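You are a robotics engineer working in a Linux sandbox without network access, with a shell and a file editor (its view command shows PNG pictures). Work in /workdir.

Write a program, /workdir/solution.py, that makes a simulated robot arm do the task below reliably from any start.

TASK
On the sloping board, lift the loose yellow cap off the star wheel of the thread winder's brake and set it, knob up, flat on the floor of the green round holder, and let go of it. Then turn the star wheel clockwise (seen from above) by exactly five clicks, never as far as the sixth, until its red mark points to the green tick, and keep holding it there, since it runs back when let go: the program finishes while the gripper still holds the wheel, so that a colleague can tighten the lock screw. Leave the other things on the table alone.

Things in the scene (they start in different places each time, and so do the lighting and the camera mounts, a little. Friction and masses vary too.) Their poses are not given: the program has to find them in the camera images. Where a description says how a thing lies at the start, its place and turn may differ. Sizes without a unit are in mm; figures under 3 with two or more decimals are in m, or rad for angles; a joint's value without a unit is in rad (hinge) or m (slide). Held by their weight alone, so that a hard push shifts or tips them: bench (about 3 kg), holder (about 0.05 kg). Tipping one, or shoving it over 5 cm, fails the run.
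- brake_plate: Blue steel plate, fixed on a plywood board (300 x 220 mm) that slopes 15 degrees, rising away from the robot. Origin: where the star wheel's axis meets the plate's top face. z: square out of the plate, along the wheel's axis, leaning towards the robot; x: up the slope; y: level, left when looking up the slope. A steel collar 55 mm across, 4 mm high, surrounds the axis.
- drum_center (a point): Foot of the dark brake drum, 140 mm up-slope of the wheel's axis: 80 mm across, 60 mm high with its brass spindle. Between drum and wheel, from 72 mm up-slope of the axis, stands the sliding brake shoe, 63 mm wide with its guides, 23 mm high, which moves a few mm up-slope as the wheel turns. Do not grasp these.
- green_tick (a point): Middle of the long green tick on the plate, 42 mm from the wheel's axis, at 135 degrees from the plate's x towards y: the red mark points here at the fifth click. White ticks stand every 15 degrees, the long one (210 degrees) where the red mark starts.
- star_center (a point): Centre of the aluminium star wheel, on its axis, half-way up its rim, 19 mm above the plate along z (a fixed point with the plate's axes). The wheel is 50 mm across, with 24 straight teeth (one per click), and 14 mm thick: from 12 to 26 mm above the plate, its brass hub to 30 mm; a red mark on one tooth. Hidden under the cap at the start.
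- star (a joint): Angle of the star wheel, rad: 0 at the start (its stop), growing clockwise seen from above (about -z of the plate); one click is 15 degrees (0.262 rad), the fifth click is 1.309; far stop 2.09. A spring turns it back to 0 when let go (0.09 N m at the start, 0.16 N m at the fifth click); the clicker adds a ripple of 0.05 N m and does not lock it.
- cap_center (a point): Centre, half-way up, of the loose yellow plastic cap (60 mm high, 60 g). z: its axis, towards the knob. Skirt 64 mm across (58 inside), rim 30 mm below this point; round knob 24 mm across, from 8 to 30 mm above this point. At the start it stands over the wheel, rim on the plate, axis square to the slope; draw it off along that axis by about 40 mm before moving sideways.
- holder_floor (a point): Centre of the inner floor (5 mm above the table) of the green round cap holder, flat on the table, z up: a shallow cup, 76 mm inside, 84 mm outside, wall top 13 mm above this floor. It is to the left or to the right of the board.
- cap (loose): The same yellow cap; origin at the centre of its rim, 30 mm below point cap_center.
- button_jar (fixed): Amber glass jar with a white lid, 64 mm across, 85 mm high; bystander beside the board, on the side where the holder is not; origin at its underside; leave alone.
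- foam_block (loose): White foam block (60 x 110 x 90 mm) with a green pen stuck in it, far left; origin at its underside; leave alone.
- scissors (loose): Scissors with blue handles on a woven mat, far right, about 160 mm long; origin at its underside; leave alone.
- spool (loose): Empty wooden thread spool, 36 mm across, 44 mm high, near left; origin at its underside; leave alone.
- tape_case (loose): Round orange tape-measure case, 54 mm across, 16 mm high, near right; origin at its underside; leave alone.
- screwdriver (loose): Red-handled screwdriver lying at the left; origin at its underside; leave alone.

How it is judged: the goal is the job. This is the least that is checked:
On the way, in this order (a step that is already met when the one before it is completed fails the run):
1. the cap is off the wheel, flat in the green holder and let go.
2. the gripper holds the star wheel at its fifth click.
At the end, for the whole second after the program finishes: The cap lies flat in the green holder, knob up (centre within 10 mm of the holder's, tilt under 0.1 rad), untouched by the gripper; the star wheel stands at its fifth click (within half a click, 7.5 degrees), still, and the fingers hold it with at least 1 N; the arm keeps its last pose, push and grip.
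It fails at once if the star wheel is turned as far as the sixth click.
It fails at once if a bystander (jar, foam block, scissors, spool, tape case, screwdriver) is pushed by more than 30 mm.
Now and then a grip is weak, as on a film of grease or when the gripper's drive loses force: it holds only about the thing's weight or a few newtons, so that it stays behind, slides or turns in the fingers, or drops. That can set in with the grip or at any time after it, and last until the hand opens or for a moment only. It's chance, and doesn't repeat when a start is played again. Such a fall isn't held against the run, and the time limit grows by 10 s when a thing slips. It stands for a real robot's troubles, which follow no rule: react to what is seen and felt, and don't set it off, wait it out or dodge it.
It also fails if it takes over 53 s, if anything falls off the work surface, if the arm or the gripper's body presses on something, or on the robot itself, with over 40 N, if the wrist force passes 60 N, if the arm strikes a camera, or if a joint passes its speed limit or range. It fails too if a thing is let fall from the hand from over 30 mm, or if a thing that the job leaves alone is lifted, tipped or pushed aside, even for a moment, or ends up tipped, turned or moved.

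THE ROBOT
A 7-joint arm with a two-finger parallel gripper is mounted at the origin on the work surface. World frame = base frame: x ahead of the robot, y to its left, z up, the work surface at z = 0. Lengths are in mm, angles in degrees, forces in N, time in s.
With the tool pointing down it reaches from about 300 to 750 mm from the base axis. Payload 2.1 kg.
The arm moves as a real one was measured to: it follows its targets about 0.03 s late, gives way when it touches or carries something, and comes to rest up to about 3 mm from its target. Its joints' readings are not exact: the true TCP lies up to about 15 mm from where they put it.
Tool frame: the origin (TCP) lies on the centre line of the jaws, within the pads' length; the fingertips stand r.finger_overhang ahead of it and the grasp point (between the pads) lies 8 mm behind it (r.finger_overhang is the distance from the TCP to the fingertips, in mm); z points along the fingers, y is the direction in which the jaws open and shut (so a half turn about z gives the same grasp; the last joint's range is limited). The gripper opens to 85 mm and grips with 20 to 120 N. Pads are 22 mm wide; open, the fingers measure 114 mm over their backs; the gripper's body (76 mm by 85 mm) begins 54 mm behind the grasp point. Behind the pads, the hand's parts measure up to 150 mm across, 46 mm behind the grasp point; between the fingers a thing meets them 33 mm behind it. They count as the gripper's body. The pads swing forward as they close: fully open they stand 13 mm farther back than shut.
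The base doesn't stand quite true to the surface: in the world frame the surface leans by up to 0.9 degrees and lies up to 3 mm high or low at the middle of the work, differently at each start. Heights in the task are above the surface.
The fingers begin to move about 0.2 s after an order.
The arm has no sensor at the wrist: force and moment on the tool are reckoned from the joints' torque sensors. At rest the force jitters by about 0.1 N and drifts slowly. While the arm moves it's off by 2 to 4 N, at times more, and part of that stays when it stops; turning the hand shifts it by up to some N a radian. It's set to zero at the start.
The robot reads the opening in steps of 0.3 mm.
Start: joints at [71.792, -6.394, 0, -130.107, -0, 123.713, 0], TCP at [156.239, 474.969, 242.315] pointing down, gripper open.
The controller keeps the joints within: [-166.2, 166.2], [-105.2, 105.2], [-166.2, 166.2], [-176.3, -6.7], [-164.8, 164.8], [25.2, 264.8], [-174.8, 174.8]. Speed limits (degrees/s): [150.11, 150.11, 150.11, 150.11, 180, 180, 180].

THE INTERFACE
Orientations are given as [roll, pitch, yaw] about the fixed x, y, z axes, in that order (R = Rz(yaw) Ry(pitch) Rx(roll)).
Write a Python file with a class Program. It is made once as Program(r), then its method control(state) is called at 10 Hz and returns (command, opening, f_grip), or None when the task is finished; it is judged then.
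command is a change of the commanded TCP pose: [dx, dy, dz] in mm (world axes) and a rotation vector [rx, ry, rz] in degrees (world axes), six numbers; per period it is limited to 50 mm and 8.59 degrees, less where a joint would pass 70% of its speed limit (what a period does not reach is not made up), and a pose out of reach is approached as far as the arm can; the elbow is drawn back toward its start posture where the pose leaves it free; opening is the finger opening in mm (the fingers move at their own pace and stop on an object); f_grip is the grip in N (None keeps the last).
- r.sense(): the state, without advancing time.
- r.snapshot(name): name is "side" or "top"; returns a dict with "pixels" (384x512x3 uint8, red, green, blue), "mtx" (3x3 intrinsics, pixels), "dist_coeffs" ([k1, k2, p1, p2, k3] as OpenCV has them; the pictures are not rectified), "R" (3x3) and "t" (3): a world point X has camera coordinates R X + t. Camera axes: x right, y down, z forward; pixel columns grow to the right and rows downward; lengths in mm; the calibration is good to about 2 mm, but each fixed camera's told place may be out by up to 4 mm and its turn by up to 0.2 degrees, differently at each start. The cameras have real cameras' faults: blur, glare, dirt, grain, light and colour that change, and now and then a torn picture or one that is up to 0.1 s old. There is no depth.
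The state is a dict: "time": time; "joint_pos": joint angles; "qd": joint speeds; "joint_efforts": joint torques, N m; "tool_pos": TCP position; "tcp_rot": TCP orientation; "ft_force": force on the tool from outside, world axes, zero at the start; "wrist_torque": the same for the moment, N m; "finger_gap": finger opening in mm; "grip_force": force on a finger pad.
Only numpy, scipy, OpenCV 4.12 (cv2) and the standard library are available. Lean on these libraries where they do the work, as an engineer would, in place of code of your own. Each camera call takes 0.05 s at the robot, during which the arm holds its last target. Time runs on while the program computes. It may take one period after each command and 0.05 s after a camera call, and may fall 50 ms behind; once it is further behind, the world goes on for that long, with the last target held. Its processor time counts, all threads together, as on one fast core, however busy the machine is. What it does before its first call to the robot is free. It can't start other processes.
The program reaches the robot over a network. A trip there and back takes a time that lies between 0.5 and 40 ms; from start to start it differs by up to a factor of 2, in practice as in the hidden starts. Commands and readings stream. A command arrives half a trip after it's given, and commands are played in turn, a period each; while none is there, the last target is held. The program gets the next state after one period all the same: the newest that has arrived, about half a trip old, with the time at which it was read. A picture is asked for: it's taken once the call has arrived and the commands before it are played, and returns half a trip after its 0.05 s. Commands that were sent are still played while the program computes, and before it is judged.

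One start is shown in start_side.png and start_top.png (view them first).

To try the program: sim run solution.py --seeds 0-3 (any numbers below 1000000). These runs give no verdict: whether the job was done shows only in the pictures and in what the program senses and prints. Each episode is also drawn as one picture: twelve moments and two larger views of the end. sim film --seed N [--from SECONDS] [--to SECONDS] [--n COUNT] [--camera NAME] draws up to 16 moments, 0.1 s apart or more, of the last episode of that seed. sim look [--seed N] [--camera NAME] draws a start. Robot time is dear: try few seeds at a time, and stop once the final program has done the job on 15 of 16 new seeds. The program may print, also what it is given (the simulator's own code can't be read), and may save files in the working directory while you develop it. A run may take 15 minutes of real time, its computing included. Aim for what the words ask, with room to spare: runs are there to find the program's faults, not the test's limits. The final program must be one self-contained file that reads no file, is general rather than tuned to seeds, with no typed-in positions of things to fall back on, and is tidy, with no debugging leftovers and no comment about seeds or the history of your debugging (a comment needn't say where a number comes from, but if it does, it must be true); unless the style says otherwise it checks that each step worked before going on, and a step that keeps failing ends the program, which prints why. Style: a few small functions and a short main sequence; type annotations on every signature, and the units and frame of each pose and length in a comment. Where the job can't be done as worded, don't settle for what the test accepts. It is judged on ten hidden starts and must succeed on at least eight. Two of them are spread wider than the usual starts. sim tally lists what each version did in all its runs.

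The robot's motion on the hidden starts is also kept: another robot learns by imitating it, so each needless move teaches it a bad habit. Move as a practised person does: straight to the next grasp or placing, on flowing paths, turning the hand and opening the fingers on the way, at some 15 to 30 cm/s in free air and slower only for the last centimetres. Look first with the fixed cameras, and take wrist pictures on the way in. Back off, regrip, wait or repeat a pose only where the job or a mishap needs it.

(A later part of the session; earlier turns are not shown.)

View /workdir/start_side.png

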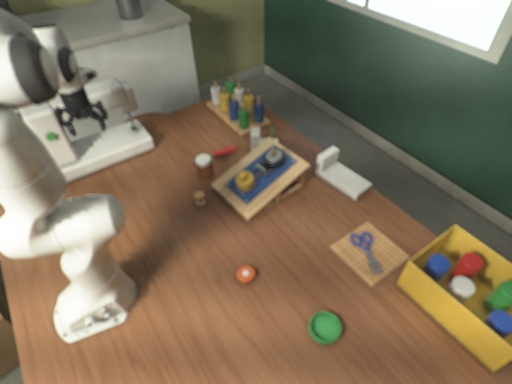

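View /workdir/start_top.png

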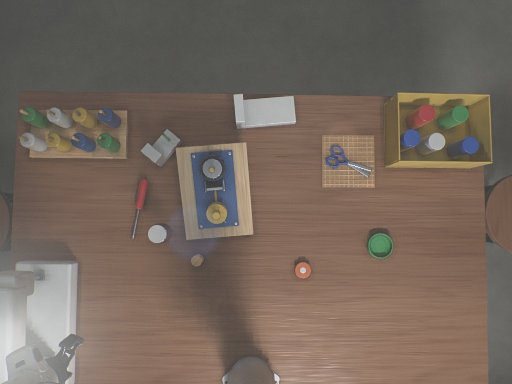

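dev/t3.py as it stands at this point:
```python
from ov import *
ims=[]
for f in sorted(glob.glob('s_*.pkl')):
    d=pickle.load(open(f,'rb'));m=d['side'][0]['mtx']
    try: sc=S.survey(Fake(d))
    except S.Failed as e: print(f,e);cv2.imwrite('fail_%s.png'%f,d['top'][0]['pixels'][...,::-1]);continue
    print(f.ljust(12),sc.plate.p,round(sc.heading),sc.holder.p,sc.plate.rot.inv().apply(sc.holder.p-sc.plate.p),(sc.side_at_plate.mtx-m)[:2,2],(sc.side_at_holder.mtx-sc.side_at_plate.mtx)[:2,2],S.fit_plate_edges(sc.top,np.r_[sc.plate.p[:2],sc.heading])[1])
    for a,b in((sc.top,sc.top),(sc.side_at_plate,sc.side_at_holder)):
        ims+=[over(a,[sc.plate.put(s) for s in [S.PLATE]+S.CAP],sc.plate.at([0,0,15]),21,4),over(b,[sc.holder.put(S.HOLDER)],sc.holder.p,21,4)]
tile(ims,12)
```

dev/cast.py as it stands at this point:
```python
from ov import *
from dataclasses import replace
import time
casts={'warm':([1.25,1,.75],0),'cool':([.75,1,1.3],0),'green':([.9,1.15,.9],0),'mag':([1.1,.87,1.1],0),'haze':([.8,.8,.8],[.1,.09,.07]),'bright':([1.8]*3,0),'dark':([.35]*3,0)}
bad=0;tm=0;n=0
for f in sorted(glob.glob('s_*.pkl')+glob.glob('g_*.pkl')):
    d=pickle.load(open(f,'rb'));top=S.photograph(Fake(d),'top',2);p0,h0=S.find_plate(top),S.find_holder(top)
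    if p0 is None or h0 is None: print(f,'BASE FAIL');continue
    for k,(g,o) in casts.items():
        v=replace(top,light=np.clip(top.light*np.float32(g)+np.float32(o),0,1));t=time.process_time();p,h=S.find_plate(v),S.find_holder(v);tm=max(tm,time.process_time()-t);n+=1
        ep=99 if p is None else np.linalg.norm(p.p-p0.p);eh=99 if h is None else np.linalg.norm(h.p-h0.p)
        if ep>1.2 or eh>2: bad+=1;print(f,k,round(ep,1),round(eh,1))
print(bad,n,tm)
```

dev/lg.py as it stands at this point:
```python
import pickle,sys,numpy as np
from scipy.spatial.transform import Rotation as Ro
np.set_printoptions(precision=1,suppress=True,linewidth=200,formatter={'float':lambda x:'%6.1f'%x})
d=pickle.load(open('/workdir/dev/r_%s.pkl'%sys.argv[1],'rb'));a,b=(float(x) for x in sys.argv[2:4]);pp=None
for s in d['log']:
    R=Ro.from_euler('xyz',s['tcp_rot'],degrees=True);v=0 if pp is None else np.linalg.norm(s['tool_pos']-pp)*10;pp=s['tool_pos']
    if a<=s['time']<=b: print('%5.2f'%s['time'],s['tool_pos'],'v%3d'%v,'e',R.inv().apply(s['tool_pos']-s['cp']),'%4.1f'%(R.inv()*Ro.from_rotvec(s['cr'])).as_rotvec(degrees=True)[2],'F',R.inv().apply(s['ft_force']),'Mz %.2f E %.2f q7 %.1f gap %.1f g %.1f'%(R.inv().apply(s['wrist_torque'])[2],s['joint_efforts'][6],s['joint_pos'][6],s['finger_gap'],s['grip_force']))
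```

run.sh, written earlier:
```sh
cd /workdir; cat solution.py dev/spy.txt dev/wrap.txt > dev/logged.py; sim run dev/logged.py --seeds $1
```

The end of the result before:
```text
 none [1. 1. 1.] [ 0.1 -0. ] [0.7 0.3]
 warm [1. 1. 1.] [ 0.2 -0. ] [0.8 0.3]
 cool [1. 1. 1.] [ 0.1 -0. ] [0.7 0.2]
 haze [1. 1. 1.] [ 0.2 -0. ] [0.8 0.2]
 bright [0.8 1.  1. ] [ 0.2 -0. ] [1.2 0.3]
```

```bash
cd /workdir/dev && python3 t3.py > /tmp/a.txt; cp sol_try.py ../solution.py; python3 t3.py > /tmp/b.txt; python3 cast.py; paste <(cut -c1-36 /tmp/a.txt) <(cut -c13-36 /tmp/b.txt) | head -40; awk 'length>120' ../solution.py
```

```text
0 315 0.8152080609999999
s_10374.pkl  [569.6 103.4  53. ] 23 	 [569.7 103.3  53. ] 23 
s_1074.pkl   [515.8  95.5  53. ] 35 	 [515.9  95.4  53. ] 35 
s_12982.pkl  [554.7  -4.9  53. ] 8 [	 [555.   -4.7  53. ] 8 [
s_14524.pkl  [472.5  53.9  53. ] 8 [	 [472.8  53.9  53. ] 8 [
s_14571.pkl  [546.2 -13.4  53. ] -30	 [546.3 -13.5  53. ] -30
s_1516.pkl   [483.6  19.1  53. ] 20 	 [483.7  19.1  53. ] 20 
s_1624.pkl   [551.5  53.7  53. ] -6 	 [551.6  53.7  53. ] -6 
s_17339.pkl  [547.8 -54.8  53. ] -22	 [547.9 -54.9  53. ] -22
s_18177.pkl  [560.6 115.3  53. ] 24 	 [560.7 115.3  53. ] 24 
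s_21423.pkl  [506.6 -56.   53. ] 12 	 [506.6 -55.9  53. ] 12 
s_2164.pkl   [456.4 -73.7  53. ] 20 	 [456.5 -73.7  53. ] 20 
s_22332.pkl  [542.1 -71.9  53. ] 22 	 [542.2 -71.8  53. ] 22 
s_22347.pkl  [463.6  11.6  53. ] 0 [	 [463.8  11.6  53. ] 0 [
s_2263.pkl   [505.7   1.8  53. ] 10 	 [506.    1.8  53. ] 10 
s_23604.pkl  [543.   85.1  53. ] 19 	 [543.   85.1  53. ] 19 
s_24548.pkl  [548.2   6.5  53. ] -12	 [548.3   6.6  53. ] -12
s_26180.pkl  [517.7  92.8  53. ] -3 	 [517.7  92.9  53. ] -3 
s_26412.pkl  [494.1  68.4  53. ] 12 	 [494.2  68.2  53. ] 12 
s_28696.pkl  [449.2  16.7  53. ] 9 [	 [449.4  16.7  53. ] 9 [
s_28820.pkl  [477.  -18.4  53. ] -28	 [477.1 -18.4  53. ] -28
s_29287.pkl  [553.6  64.4  53. ] 21 	 [553.7  64.3  53. ] 21 
s_30345.pkl  [544.1 -42.7  53. ] -14	 [544.2 -42.6  53. ] -14
s_30988.pkl  [488.3 121.8  53. ] -21	 [488.4 121.7  53. ] -21
s_39941.pkl  [481.6  90.5  53. ] 17 	 [481.8  90.4  53. ] 17 
s_46269.pkl  [563.2  12.3  53. ] -9 	 [563.3  12.4  53. ] -9 
s_4970.pkl   [505.2  72.9  53. ] -2 	 [505.4  72.8  53. ] -2 
s_5368.pkl   [582.8 -52.1  53. ] 21 	 [582.9 -52.   53. ] 21 
s_5640.pkl   [521.7 -30.3  53. ] 11 	 [521.9 -30.4  53. ] 11 
s_6233.pkl   [457.5  -7.5  53. ] -28	 [457.6  -7.6  53. ] -28
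s_6862.pkl   [566.2  34.4  53. ] 8 [	 [566.3  34.5  53. ] 8 [
s_7474.pkl   [453.  67.  53.] 21 [ 5	 [453.   66.7  53. ] 21 
s_8561.pkl   [572.2 -49.1  53. ] -7 	 [572.4 -49.2  53. ] -7 
s_948.pkl    [539.9  92.   53. ] 0 [	 [540.   92.1  53. ] 0 [
```

```bash
cd /workdir && md5sum solution.py && sim run solution.py --seeds 306 | grep -v drawn; sim run solution.py --seeds 310-317
```

```text
6d33b9f77ac9a14fac44fb8b651bb481  solution.py
seed 306: ran (14.75 s, 0.15 s of it while the program computed)
  peaks (forces smoothed over 0.04 s; joint_speed as a share of its limit): {'wrist_N': 11.19, 'joint_speed': 0.32}
  printed:
    Done: the cap is in the holder and the wheel is held at 78.5 degrees
1 run
seed 310: ran (14.76 s, 0.12 s of it while the program computed)
  peaks (forces smoothed over 0.04 s; joint_speed as a share of its limit): {'wrist_N': 8.57, 'joint_speed': 0.48}
  printed:
    Done: the cap is in the holder and the wheel is held at 73.3 degrees
seed 311: ran (15.52 s, 0.14 s of it while the program computed)
  peaks (forces smoothed over 0.04 s; joint_speed as a share of its limit): {'wrist_N': 13.4, 'joint_speed': 0.41}
  printed:
    Done: the cap is in the holder and the wheel is held at 75.9 degrees
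seed 312: ran (15.03 s, 0.15 s of it while the program computed)
  peaks (forces smoothed over 0.04 s; joint_speed as a share of its limit): {'wrist_N': 10.07, 'joint_speed': 0.38}
  printed:
    Done: the cap is in the holder and the wheel is held at 72.0 degrees
seed 313: ran (15.46 s, 0.15 s of it while the program computed)
  peaks (forces smoothed over 0.04 s; joint_speed as a share of its limit): {'wrist_N': 12.55, 'joint_speed': 0.44}
  printed:
    Done: the cap is in the holder and the wheel is held at 77.1 degrees
seed 314: ran (15.71 s, 0.16 s of it while the program computed)
  peaks (forces smoothed over 0.04 s; joint_speed as a share of its limit): {'wrist_N': 9.12, 'joint_speed': 0.34}
  printed:
    Done: the cap is in the holder and the wheel is held at 74.8 degrees
seed 315: ran (15.43 s, 0.17 s of it while the program computed)
  peaks (forces smoothed over 0.04 s; joint_speed as a share of its limit): {'wrist_N': 8.72, 'joint_speed': 0.34}
  printed:
    Done: the cap is in the holder and the wheel is held at 75.9 degrees
seed 316: ran (16.14 s, 0.17 s of it while the program computed)
  peaks (forces smoothed over 0.04 s; joint_speed as a share of its limit): {'wrist_N': 9.07, 'joint_speed': 0.37}
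  printed:
    Done: the cap is in the holder and the wheel is held at 73.0 degrees
seed 317: ran (15.87 s, 0.14 s of it while the program computed)
  peaks (forces smoothed over 0.04 s; joint_speed as a share of its limit): {'wrist_N': 12.64, 'joint_speed': 0.48}
  printed:
    Done: the cap is in the holder and the wheel is held at 76.1 degrees
seed 310 drawn, picture: /workdir/pics/film_98_310.png
seed 311 drawn, picture: /workdir/pics/film_98_311.png
seed 312 drawn, picture: /workdir/pics/film_98_312.png
seed 313 drawn, picture: /workdir/pics/film_98_313.png
seed 314 drawn, picture: /workdir/pics/film_98_314.png
seed 315 drawn, picture: /workdir/pics/film_98_315.png
seed 316 drawn, picture: /workdir/pics/film_98_316.png
seed 317 drawn, picture: /workdir/pics/film_98_317.png
8 run
```

```bash
cd /workdir && sim run solution.py --seeds 318-325
```

```text
seed 318: ran (14.72 s, 0.14 s of it while the program computed)
  peaks (forces smoothed over 0.04 s; joint_speed as a share of its limit): {'wrist_N': 11.58, 'joint_speed': 0.35}
  printed:
    Done: the cap is in the holder and the wheel is held at 74.4 degrees
seed 319: ran (14.52 s, 0.12 s of it while the program computed)
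  peaks (forces smoothed over 0.04 s; joint_speed as a share of its limit): {'wrist_N': 10.15, 'joint_speed': 0.48}
  printed:
    Done: the cap is in the holder and the wheel is held at 73.3 degrees
seed 320: ran (15.35 s, 0.15 s of it while the program computed)
  peaks (forces smoothed over 0.04 s; joint_speed as a share of its limit): {'wrist_N': 10.54, 'joint_speed': 0.32}
  printed:
    Done: the cap is in the holder and the wheel is held at 74.8 degrees
seed 321: ran (15.12 s, 0.13 s of it while the program computed)
  peaks (forces smoothed over 0.04 s; joint_speed as a share of its limit): {'wrist_N': 14.35, 'joint_speed': 0.33}
  printed:
    Done: the cap is in the holder and the wheel is held at 73.9 degrees
seed 322: ran (14.84 s, 0.14 s of it while the program computed)
  peaks (forces smoothed over 0.04 s; joint_speed as a share of its limit): {'wrist_N': 10.21, 'joint_speed': 0.35}
  printed:
    Done: the cap is in the holder and the wheel is held at 75.8 degrees
seed 323: ran (15.04 s, 0.16 s of it while the program computed)
  peaks (forces smoothed over 0.04 s; joint_speed as a share of its limit): {'wrist_N': 11.08, 'joint_speed': 0.44}
  printed:
    Done: the cap is in the holder and the wheel is held at 74.0 degrees
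seed 324: ran (16.01 s, 0.16 s of it while the program computed)
  peaks (forces smoothed over 0.04 s; joint_speed as a share of its limit): {'wrist_N': 10.06, 'joint_speed': 0.35}
  printed:
    Done: the cap is in the holder and the wheel is held at 75.6 degrees
seed 325: ran (21.7 s, 0.68 s of it while the program computed)
  peaks (forces smoothed over 0.04 s; joint_speed as a share of its limit): {'wrist_N': 9.18, 'joint_speed': 0.32}
  printed:
    The cap is not known to be in the holder; looking for it
    The cap is not known to be in the holder; looking for it
    Done: the cap is in the holder and the wheel is held at 74.0 degrees
seed 318 drawn, picture: /workdir/pics/film_106_318.png
seed 319 drawn, picture: /workdir/pics/film_106_319.png
seed 320 drawn, picture: /workdir/pics/film_106_320.png
seed 321 drawn, picture: /workdir/pics/film_106_321.png
seed 322 drawn, picture: /workdir/pics/film_106_322.png
seed 323 drawn, picture: /workdir/pics/film_106_323.png
seed 324 drawn, picture: /workdir/pics/film_106_324.png
seed 325 drawn, picture: /workdir/pics/film_106_325.png
8 run
```

View /workdir/pics/film_106_325.png

```bash
cd /workdir && python3 - <<'E'
import cv2,numpy as np,glob
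ims=[]
for s in range(310,326):
    im=cv2.imread(glob.glob(f'pics/film_*_{s}.png')[0])[675:,:600][90:350,130:500]
    im=cv2.resize(im,None,fx=1.35,fy=1.35);cv2.putText(im,str(s),(5,20),0,.7,(0,255,255),2);ims.append(im)
cv2.imwrite('dev/m.png',np.vstack([np.hstack(ims[i:i+4]) for i in range(0,16,4)]))
E
sim film --seed 325 --from 3.5 --to 14 --n 16
```

View /workdir/dev/m.png

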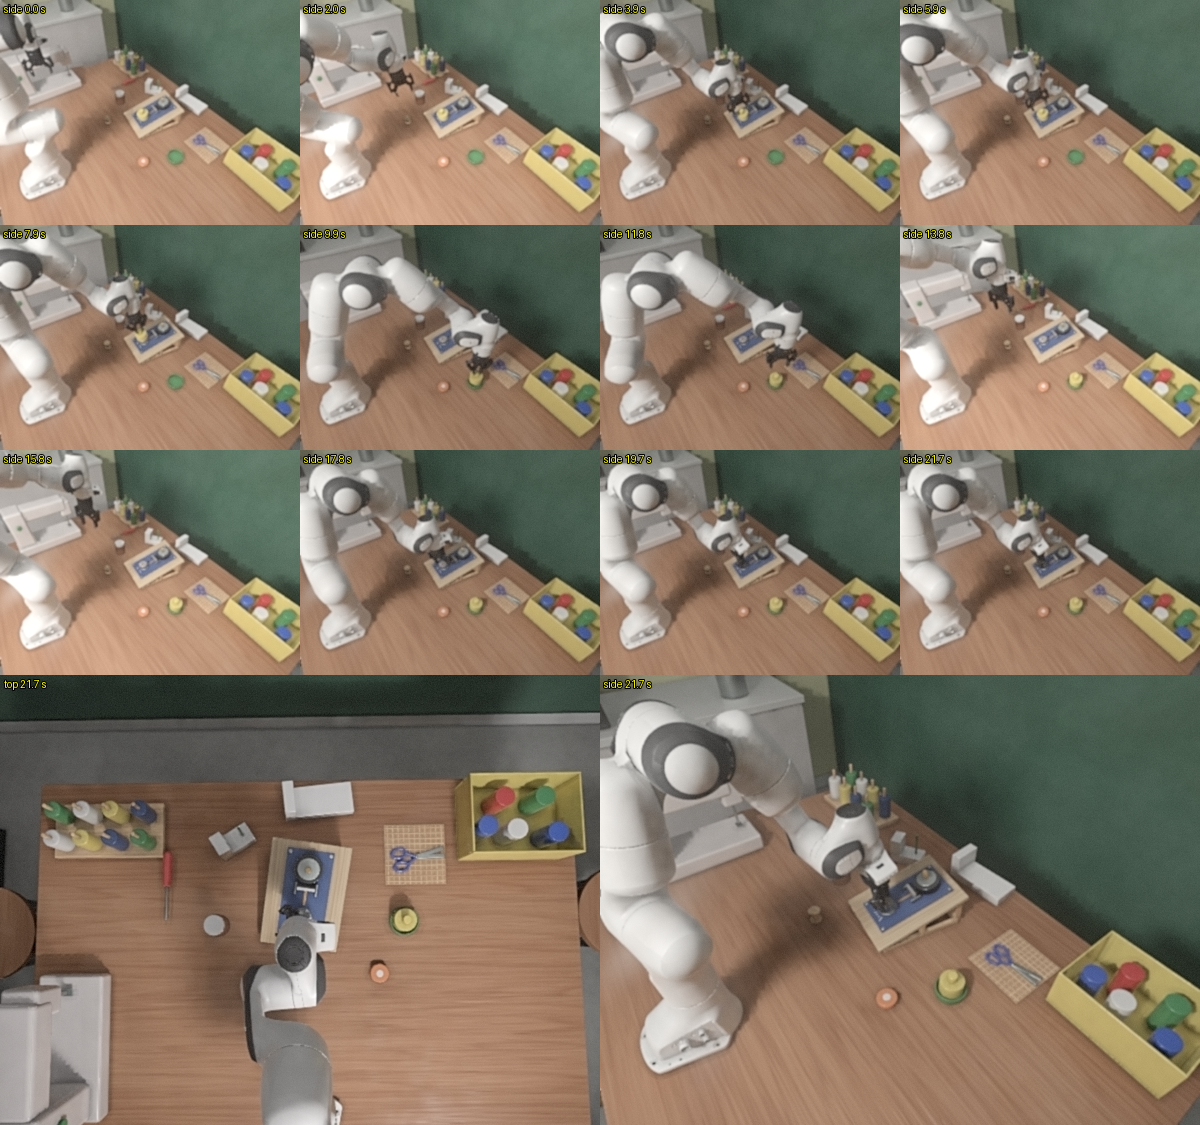

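```text
picture: /workdir/pics/part_2_325.png
```

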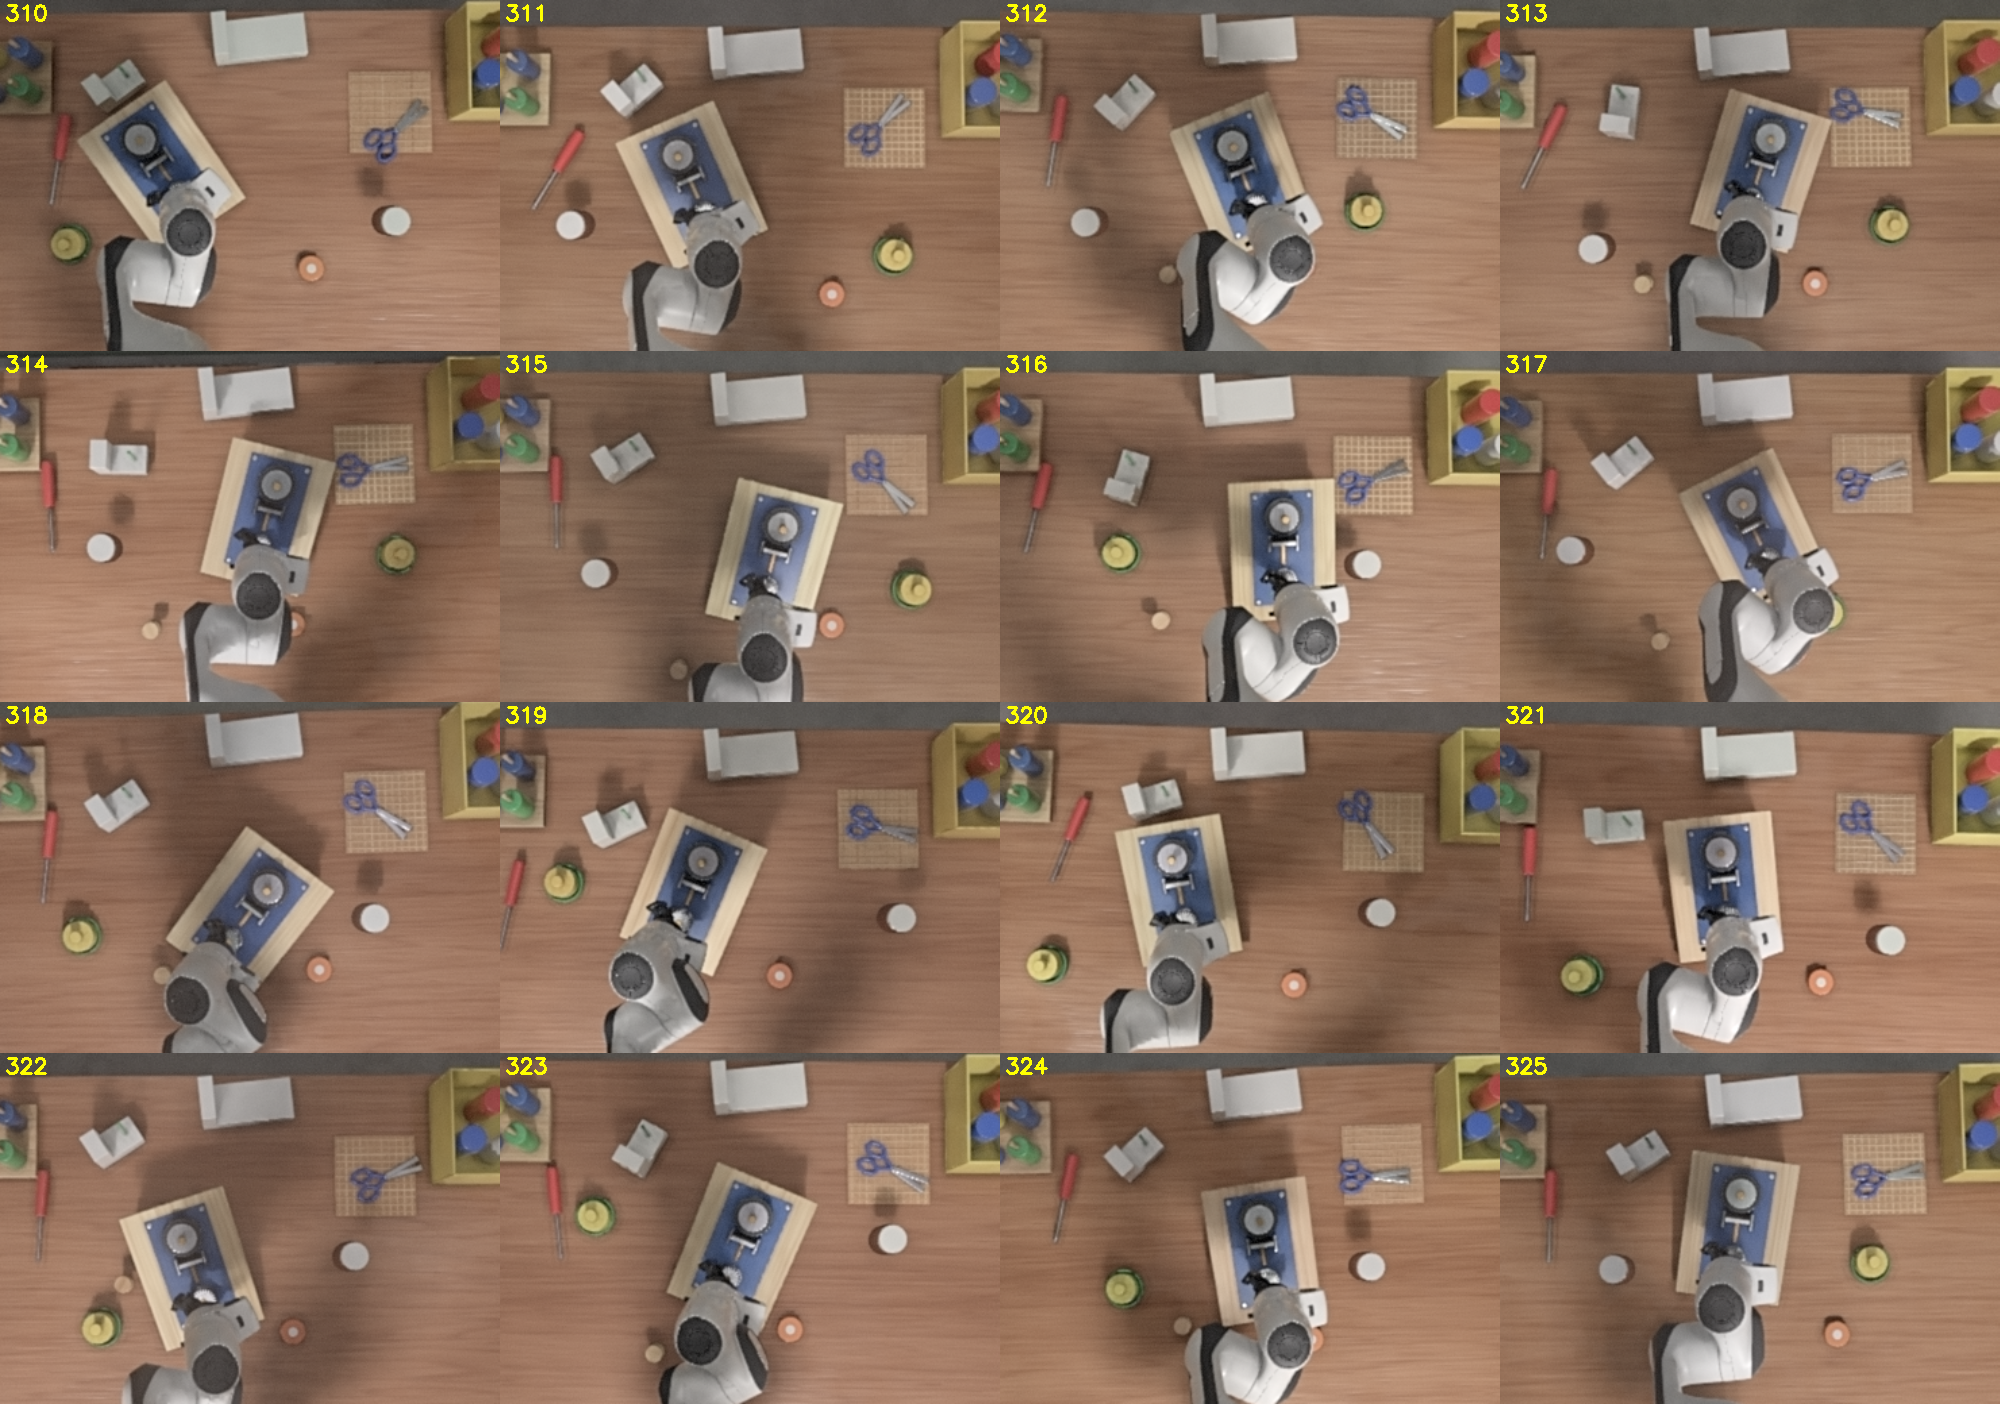

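View /workdir/pics/part_2_325.png

View /workdir/pics/film_98_317.png

```bash
cd /workdir && cat > dev/spy.txt <<'E'

_look=look_at_hand
def look_at_hand(arm,empty,guess,screen,with_cap=False):
    o=_look(arm,empty,guess,screen,with_cap);print('look',guess.mean.round(1),'->',o.mean.round(1));return o
_clm=cap_looks_misplaced
def cap_looks_misplaced(arm,scene,offset):
    r=_clm(arm,scene,offset);print('misplaced',r);return r
_cf=close_fingers
def close_fingers(arm,grip,expected):
    r=yield from _cf(arm,grip,expected);print('close',r,arm.state['finger_gap'],arm.state['grip_force']);return r
_td=touch_down
def touch_down(arm,path):
    yield from _td(arm,path);print('touch',(arm.pose.p-path[-1].p-15*UP).round(1))
E
bash dev/run.sh 325; ls -t dev/r_* | head -1
```

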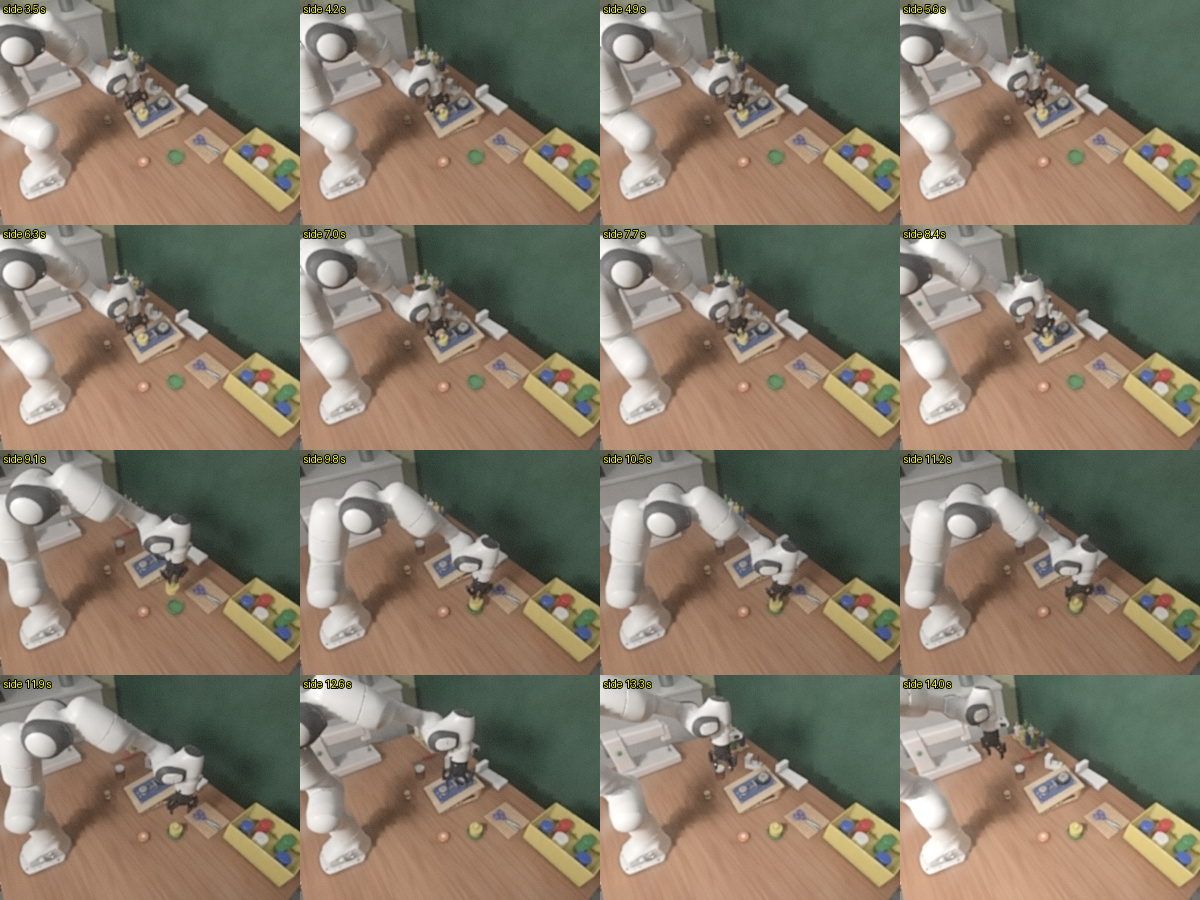

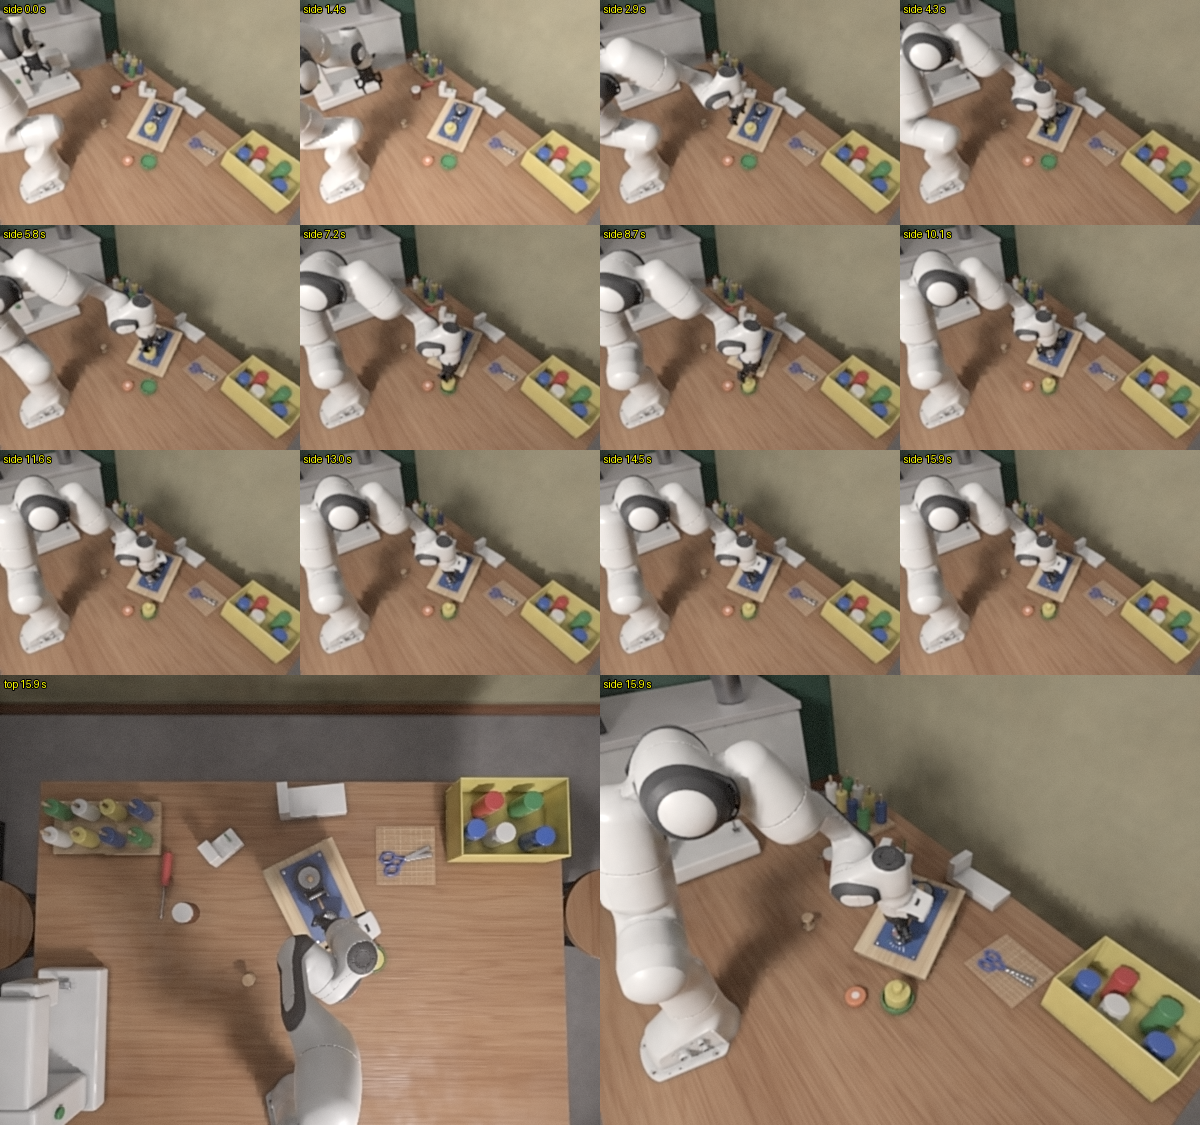

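```text
seed 325: ran (17.86 s, 0.28 s of it while the program computed)
  peaks (forces smoothed over 0.04 s; joint_speed as a share of its limit): {'wrist_N': 7.91, 'joint_speed': 0.45}
  printed:
    look [0. 0. 0.] -> [-5.  -5.4 -5.2]
    close True 22.119999999999997 39.19412970542908
    The cap is not known to be in the holder; looking for it
    look [-6.6 -5.4 -5.3] -> [-4.2 -5.8 -3.1]
    close True 22.399999999999995 39.181684255599976
    look [-8.4 -3.  -3.3] -> [-8.3 -3.1 -3.3]
    touch [0.4 0.7 2.6]
    misplaced False
    close True 47.04 63.775998330675066
    Done: the cap is in the holder and the wheel is held at 74.4 degrees
    key 20534 t=16.4
seed 325 drawn, picture: /workdir/pics/film_107_325.png
1 run
dev/r_20534.pkl
```

```bash
cd /workdir/dev && python3 lg.py 20534 3.4 8.4
```

```text
 3.50 [ 508.4   13.2  139.8] v  6 e [  -0.1   -0.5   -1.7] -0.0 F [  -1.0    0.6   -1.8] Mz -0.11 E -0.05 q7 -70.8 gap 70.0 g 0.0
 3.60 [ 509.4   14.3  137.8] v 25 e [  -0.9   -2.1   -5.4] -0.1 F [  -1.2    1.1   -1.0] Mz -0.17 E 0.02 q7 -71.2 gap 70.0 g 0.0
 3.70 [ 513.4   15.6  131.1] v 79 e [  -0.8   -1.7   -5.1] -0.0 F [   0.1    1.0   -2.7] Mz -0.07 E -0.07 q7 -72.0 gap 70.0 g 0.0
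 3.80 [ 517.5   17.0  122.2] v 98 e [   0.1   -1.2   -3.0] -0.0 F [  -0.6    2.8   -3.8] Mz -0.25 E 0.12 q7 -72.8 gap 70.0 g 0.0
 3.90 [ 520.1   17.3  115.2] v 74 e [   0.6   -0.9   -2.0] -0.0 F [   0.6    0.2   -2.4] Mz 0.00 E -0.14 q7 -73.5 gap 70.0 g 0.0
 4.00 [ 521.3   16.8  111.3] v 41 e [   0.2   -0.6   -0.2] -0.0 F [   1.0    0.8   -1.1] Mz 0.00 E -0.11 q7 -74.0 gap 70.0 g 0.0
 4.10 [ 521.7   16.7  110.9] v  5 e [   0.1   -0.3    0.3] -0.1 F [   0.0   -0.2   -3.3] Mz 0.01 E -0.10 q7 -74.1 gap 70.0 g 0.0
 4.20 [ 522.3   17.0  111.3] v  6 e [   0.5    0.3    0.2] -0.1 F [   0.2    0.2   -3.3] Mz -0.00 E -0.07 q7 -74.1 gap 70.0 g 0.0
 4.30 [ 522.3   17.1  111.1] v  2 e [   0.7    0.2    0.3] -0.1 F [   1.0    0.2   -3.0] Mz 0.04 E -0.07 q7 -74.1 gap 58.2 g 0.0
 4.40 [ 522.2   17.0  111.0] v  1 e [   0.5    0.1    0.4] -0.0 F [   0.8    0.3   -3.0] Mz 0.02 E 0.10 q7 -74.1 gap 43.1 g 0.0
 4.50 [ 522.2   16.9  110.9] v  1 e [   0.4    0.1    0.5]  0.0 F [  -0.1    1.2   -2.7] Mz 0.02 E 0.13 q7 -74.1 gap 28.0 g 1.7
 4.60 [ 523.8   16.6  112.4] v 22 e [   0.4    2.0   -0.5] -0.0 F [  -0.8    0.9   -0.7] Mz -0.04 E 0.17 q7 -74.0 gap 22.1 g 39.3
 4.70 [ 523.9   16.8  112.4] v  2 e [   0.2    0.1    0.0]  0.0 F [  -0.8    1.2   -0.6] Mz -0.11 E 0.24 q7 -73.9 gap 22.1 g 39.2
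 4.80 [ 524.6   17.1  113.1] v  9 e [   0.6    0.8    2.0]  0.0 F [   0.4    1.6   -0.9] Mz -0.04 E 0.18 q7 -73.8 gap 22.4 g 32.6
 4.90 [ 524.1   17.4  116.5] v 34 e [   0.8    1.2    5.9]  0.0 F [   0.0    0.9    0.3] Mz -0.09 E 0.23 q7 -73.3 gap 23.8 g 3.4
 5.00 [ 522.1   18.2  126.7] v104 e [   1.3    1.8    7.0]  0.0 F [  -0.5    0.9    0.8] Mz -0.11 E 0.25 q7 -72.6 gap 23.5 g 0.1
 5.10 [ 518.8   18.7  141.1] v147 e [   1.3    2.4    4.2]  0.0 F [  -1.4    2.2   -0.7] Mz -0.25 E 0.37 q7 -71.9 gap 8.1 g 0.0
 5.20 [ 515.5   18.5  150.1] v 96 e [   0.6    1.6   -5.3]  0.0 F [  -1.1    3.2   -1.7] Mz -0.29 E 0.41 q7 -71.6 gap 0.0 g 0.0
 5.30 [ 514.5   18.3  148.6] v 18 e [  -0.3   -1.3    1.3]  0.0 F [  -0.8    0.3    0.6] Mz -0.09 E 0.24 q7 -71.6 gap 0.0 g 0.0
 5.40 [ 515.8   19.4  149.6] v 19 e [   1.0   -0.0    0.5]  0.0 F [   1.2    1.2   -0.4] Mz -0.03 E 0.15 q7 -71.5 gap 0.0 g 0.0
 5.50 [ 516.5   19.3  150.3] v  9 e [   1.0    0.8    0.1]  0.0 F [  -0.4    0.9   -0.6] Mz -0.10 E 0.21 q7 -71.5 gap 12.0 g 0.0
 5.67 [ 516.1   18.9  150.1] v  6 e [   0.7    1.1   -0.7] -0.0 F [   0.6    1.1   -1.0] Mz -0.04 E 0.09 q7 -71.5 gap 37.0 g 0.0
 5.77 [ 514.9   18.8  148.8] v 17 e [   0.8    0.8   -2.3]  0.0 F [   2.0    2.3   -1.8] Mz -0.06 E 0.08 q7 -71.5 gap 51.8 g 0.0
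 5.87 [ 514.1   18.3  146.6] v 24 e [   0.3   -0.2   -1.4] -0.0 F [  -0.6    1.7   -1.8] Mz -0.17 E 0.17 q7 -71.5 gap 66.4 g 0.0
 5.97 [ 514.4   18.2  145.5] v 11 e [   0.3   -0.1   -0.3] -0.0 F [  -1.1    1.8   -1.6] Mz -0.20 E 0.20 q7 -71.5 gap 70.0 g 0.0
 6.28 [ 514.4   18.3  145.3] v  1 e [   0.4    0.1   -2.0]  0.0 F [  -1.1    2.6   -2.5] Mz -0.26 E 0.24 q7 -71.5 gap 70.0 g 0.0
 6.38 [ 514.6   18.0  142.6] v 27 e [   0.1    0.4   -5.1]  0.0 F [  -1.0    1.6   -3.1] Mz -0.17 E 0.18 q7 -71.5 gap 70.0 g 0.0
 6.47 [ 515.3   17.7  134.9] v 76 e [  -0.1   -0.1   -4.5]  0.0 F [   0.5    1.7   -2.8] Mz -0.10 E 0.09 q7 -71.5 gap 70.0 g 0.0
 6.58 [ 516.3   17.7  126.0] v 90 e [   0.0   -0.9   -2.7] -0.0 F [   0.7    2.9   -0.1] Mz -0.18 E 0.11 q7 -71.5 gap 70.0 g 0.0
 6.67 [ 517.6   17.7  119.1] v 69 e [   0.2   -1.1   -2.8] -0.0 F [   0.6    1.4   -0.8] Mz -0.08 E -0.08 q7 -71.5 gap 70.0 g 0.0
 6.78 [ 519.1   17.4  113.6] v 57 e [   0.1   -0.9   -2.8] -0.0 F [   0.2   -0.5   -2.4] Mz 0.05 E -0.19 q7 -71.6 gap 70.0 g 0.0
 6.88 [ 520.4   17.2  109.3] v 44 e [   0.1   -0.7   -0.3] -0.0 F [   0.8    1.2   -2.8] Mz -0.04 E -0.08 q7 -71.6 gap 70.0 g 0.0
 6.97 [ 521.0   17.3  108.6] v  9 e [   0.3   -0.4    0.5] -0.0 F [   0.7    1.0   -2.4] Mz -0.05 E -0.06 q7 -71.6 gap 70.0 g 0.0
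 7.08 [ 521.6   17.4  109.1] v  8 e [   0.5    0.3    0.2] -0.0 F [  -0.0    0.6   -3.0] Mz -0.04 E -0.04 q7 -71.6 gap 70.0 g 0.0
 7.17 [ 521.6   17.4  109.1] v  0 e [   0.5    0.3    0.2] -0.1 F [  -0.3    0.7   -3.0] Mz -0.07 E -0.04 q7 -71.6 gap 58.2 g 0.0
 7.28 [ 521.6   17.5  109.1] v  0 e [   0.5    0.3    0.2] -0.1 F [  -0.6    0.7   -2.4] Mz -0.10 E 0.00 q7 -71.6 gap 43.1 g 0.0
 7.38 [ 522.1   17.5  109.5] v  6 e [   0.7    0.9   -0.0] -0.1 F [  -0.0    5.5   -6.5] Mz 0.00 E -0.10 q7 -71.6 gap 28.0 g 3.3
 7.47 [ 523.6   17.0  110.9] v 21 e [   0.4    2.8   -1.0] -0.1 F [  -0.5    4.5   -0.5] Mz -0.14 E 0.02 q7 -71.7 gap 22.4 g 39.4
 7.58 [ 523.9   17.3  111.2] v  5 e [   0.3    0.3   -0.2] -0.1 F [  -1.1    2.0   -0.0] Mz -0.12 E -0.03 q7 -71.7 gap 22.4 g 39.2
 7.67 [ 524.2   17.3  111.7] v  5 e [   0.4    0.7    1.9] -0.1 F [  -0.5    2.7    0.5] Mz -0.19 E 0.07 q7 -71.7 gap 22.4 g 39.1
 7.78 [ 523.8   17.7  114.9] v 33 e [   0.7    1.1    6.1] -0.1 F [  -0.1    0.6    0.6] Mz -0.05 E -0.04 q7 -71.7 gap 22.4 g 39.1
 7.88 [ 522.0   18.5  125.1] v103 e [   1.3    1.8    7.4] -0.1 F [   0.5   -0.0    2.2] Mz 0.01 E -0.07 q7 -71.7 gap 22.4 g 39.1
 7.97 [ 518.4   19.2  139.3] v147 e [   1.4    2.0    4.7] -0.1 F [   0.5    2.1   -1.4] Mz -0.13 E -0.01 q7 -71.7 gap 22.4 g 39.1
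 8.07 [ 514.5   19.6  151.8] v130 e [   1.2    1.5    3.6] -0.1 F [  -0.1    1.9    0.6] Mz -0.16 E 0.01 q7 -71.7 gap 22.4 g 39.1
 8.18 [ 511.7   19.2  161.7] v103 e [   2.3    1.0    3.6] -0.1 F [  -0.5    0.6    0.3] Mz -0.14 E -0.05 q7 -71.8 gap 22.4 g 39.1
 8.28 [ 509.7   13.9  170.0] v100 e [   7.1   -0.4    2.3]  0.0 F [   1.5    0.5   -0.8] Mz -0.09 E -0.14 q7 -72.4 gap 22.4 g 39.1
 8.38 [ 508.3   -1.4  175.7] v163 e [   8.8   -1.9    0.8]  0.0 F [   1.9   -0.3    0.2] Mz 0.01 E -0.21 q7 -74.5 gap 22.4 g 39.1
```

```bash
cd /workdir && md5sum solution.py && wc -l solution.py && grep -n -i -E "seed|debug|open\(|pickle" solution.py; sim tally | tail -25
```

```text
6d33b9f77ac9a14fac44fb8b651bb481  solution.py
860 solution.py
versions 1-2: 15 runs
version 3, dev/logged.py: 3 runs, on seeds 0-2; peak wrist force 11 N, highest fall 2 mm, largest shift of a thing to be left alone 0 mm
version 4, dev/logged.py: 8 runs, on seeds 0,2-8; peak wrist force 18 N, highest fall 0 mm, largest shift of a thing to be left alone 0 mm
version 5, dev/calib.py: 2 runs, on seeds 9-10; peak wrist force 13 N, highest fall 0 mm, largest shift of a thing to be left alone 0 mm
version 6, dev/injected.py: 4 runs, on seeds 0,3-5; peak wrist force 19 N, highest fall 79 mm, largest shift of a thing to be left alone 6 mm
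version 7, dev/injected.py: 3 runs, on seeds 5-7; peak wrist force 32 N, highest fall 29 mm, largest shift of a thing to be left alone 11 mm
version 8, dev/injected.py: 3 runs, on seeds 5,8,11; peak wrist force 14 N, highest fall 67 mm, largest shift of a thing to be left alone 10 mm
version 9, dev/grab2.py: 33 runs, on seeds 100-131,306; peak wrist force 0 N, highest fall 0 mm, largest shift of a thing to be left alone 0 mm
version 10, solution.py: 8 runs, on seeds 200-207; peak wrist force 30 N, highest fall 0 mm, largest shift of a thing to be left alone 8 mm
version 11, dev/logged.py: 1 runs, on seeds 205; peak wrist force 30 N, highest fall 0 mm, largest shift of a thing to be left alone 7 mm
version 12, solution.py: 9 runs, on seeds 205,300-307; peak wrist force 11 N, highest fall 0 mm, largest shift of a thing to be left alone 0 mm
version 13, solution.py as it stands: 17 runs, on seeds 306,310-325; peak wrist force 14 N, highest fall 0 mm, largest shift of a thing to be left alone 0 mm
version 14, dev/logged.py: 1 runs, on seeds 325; peak wrist force 8 N, highest fall 0 mm, largest shift of a thing to be left alone 0 mm
```

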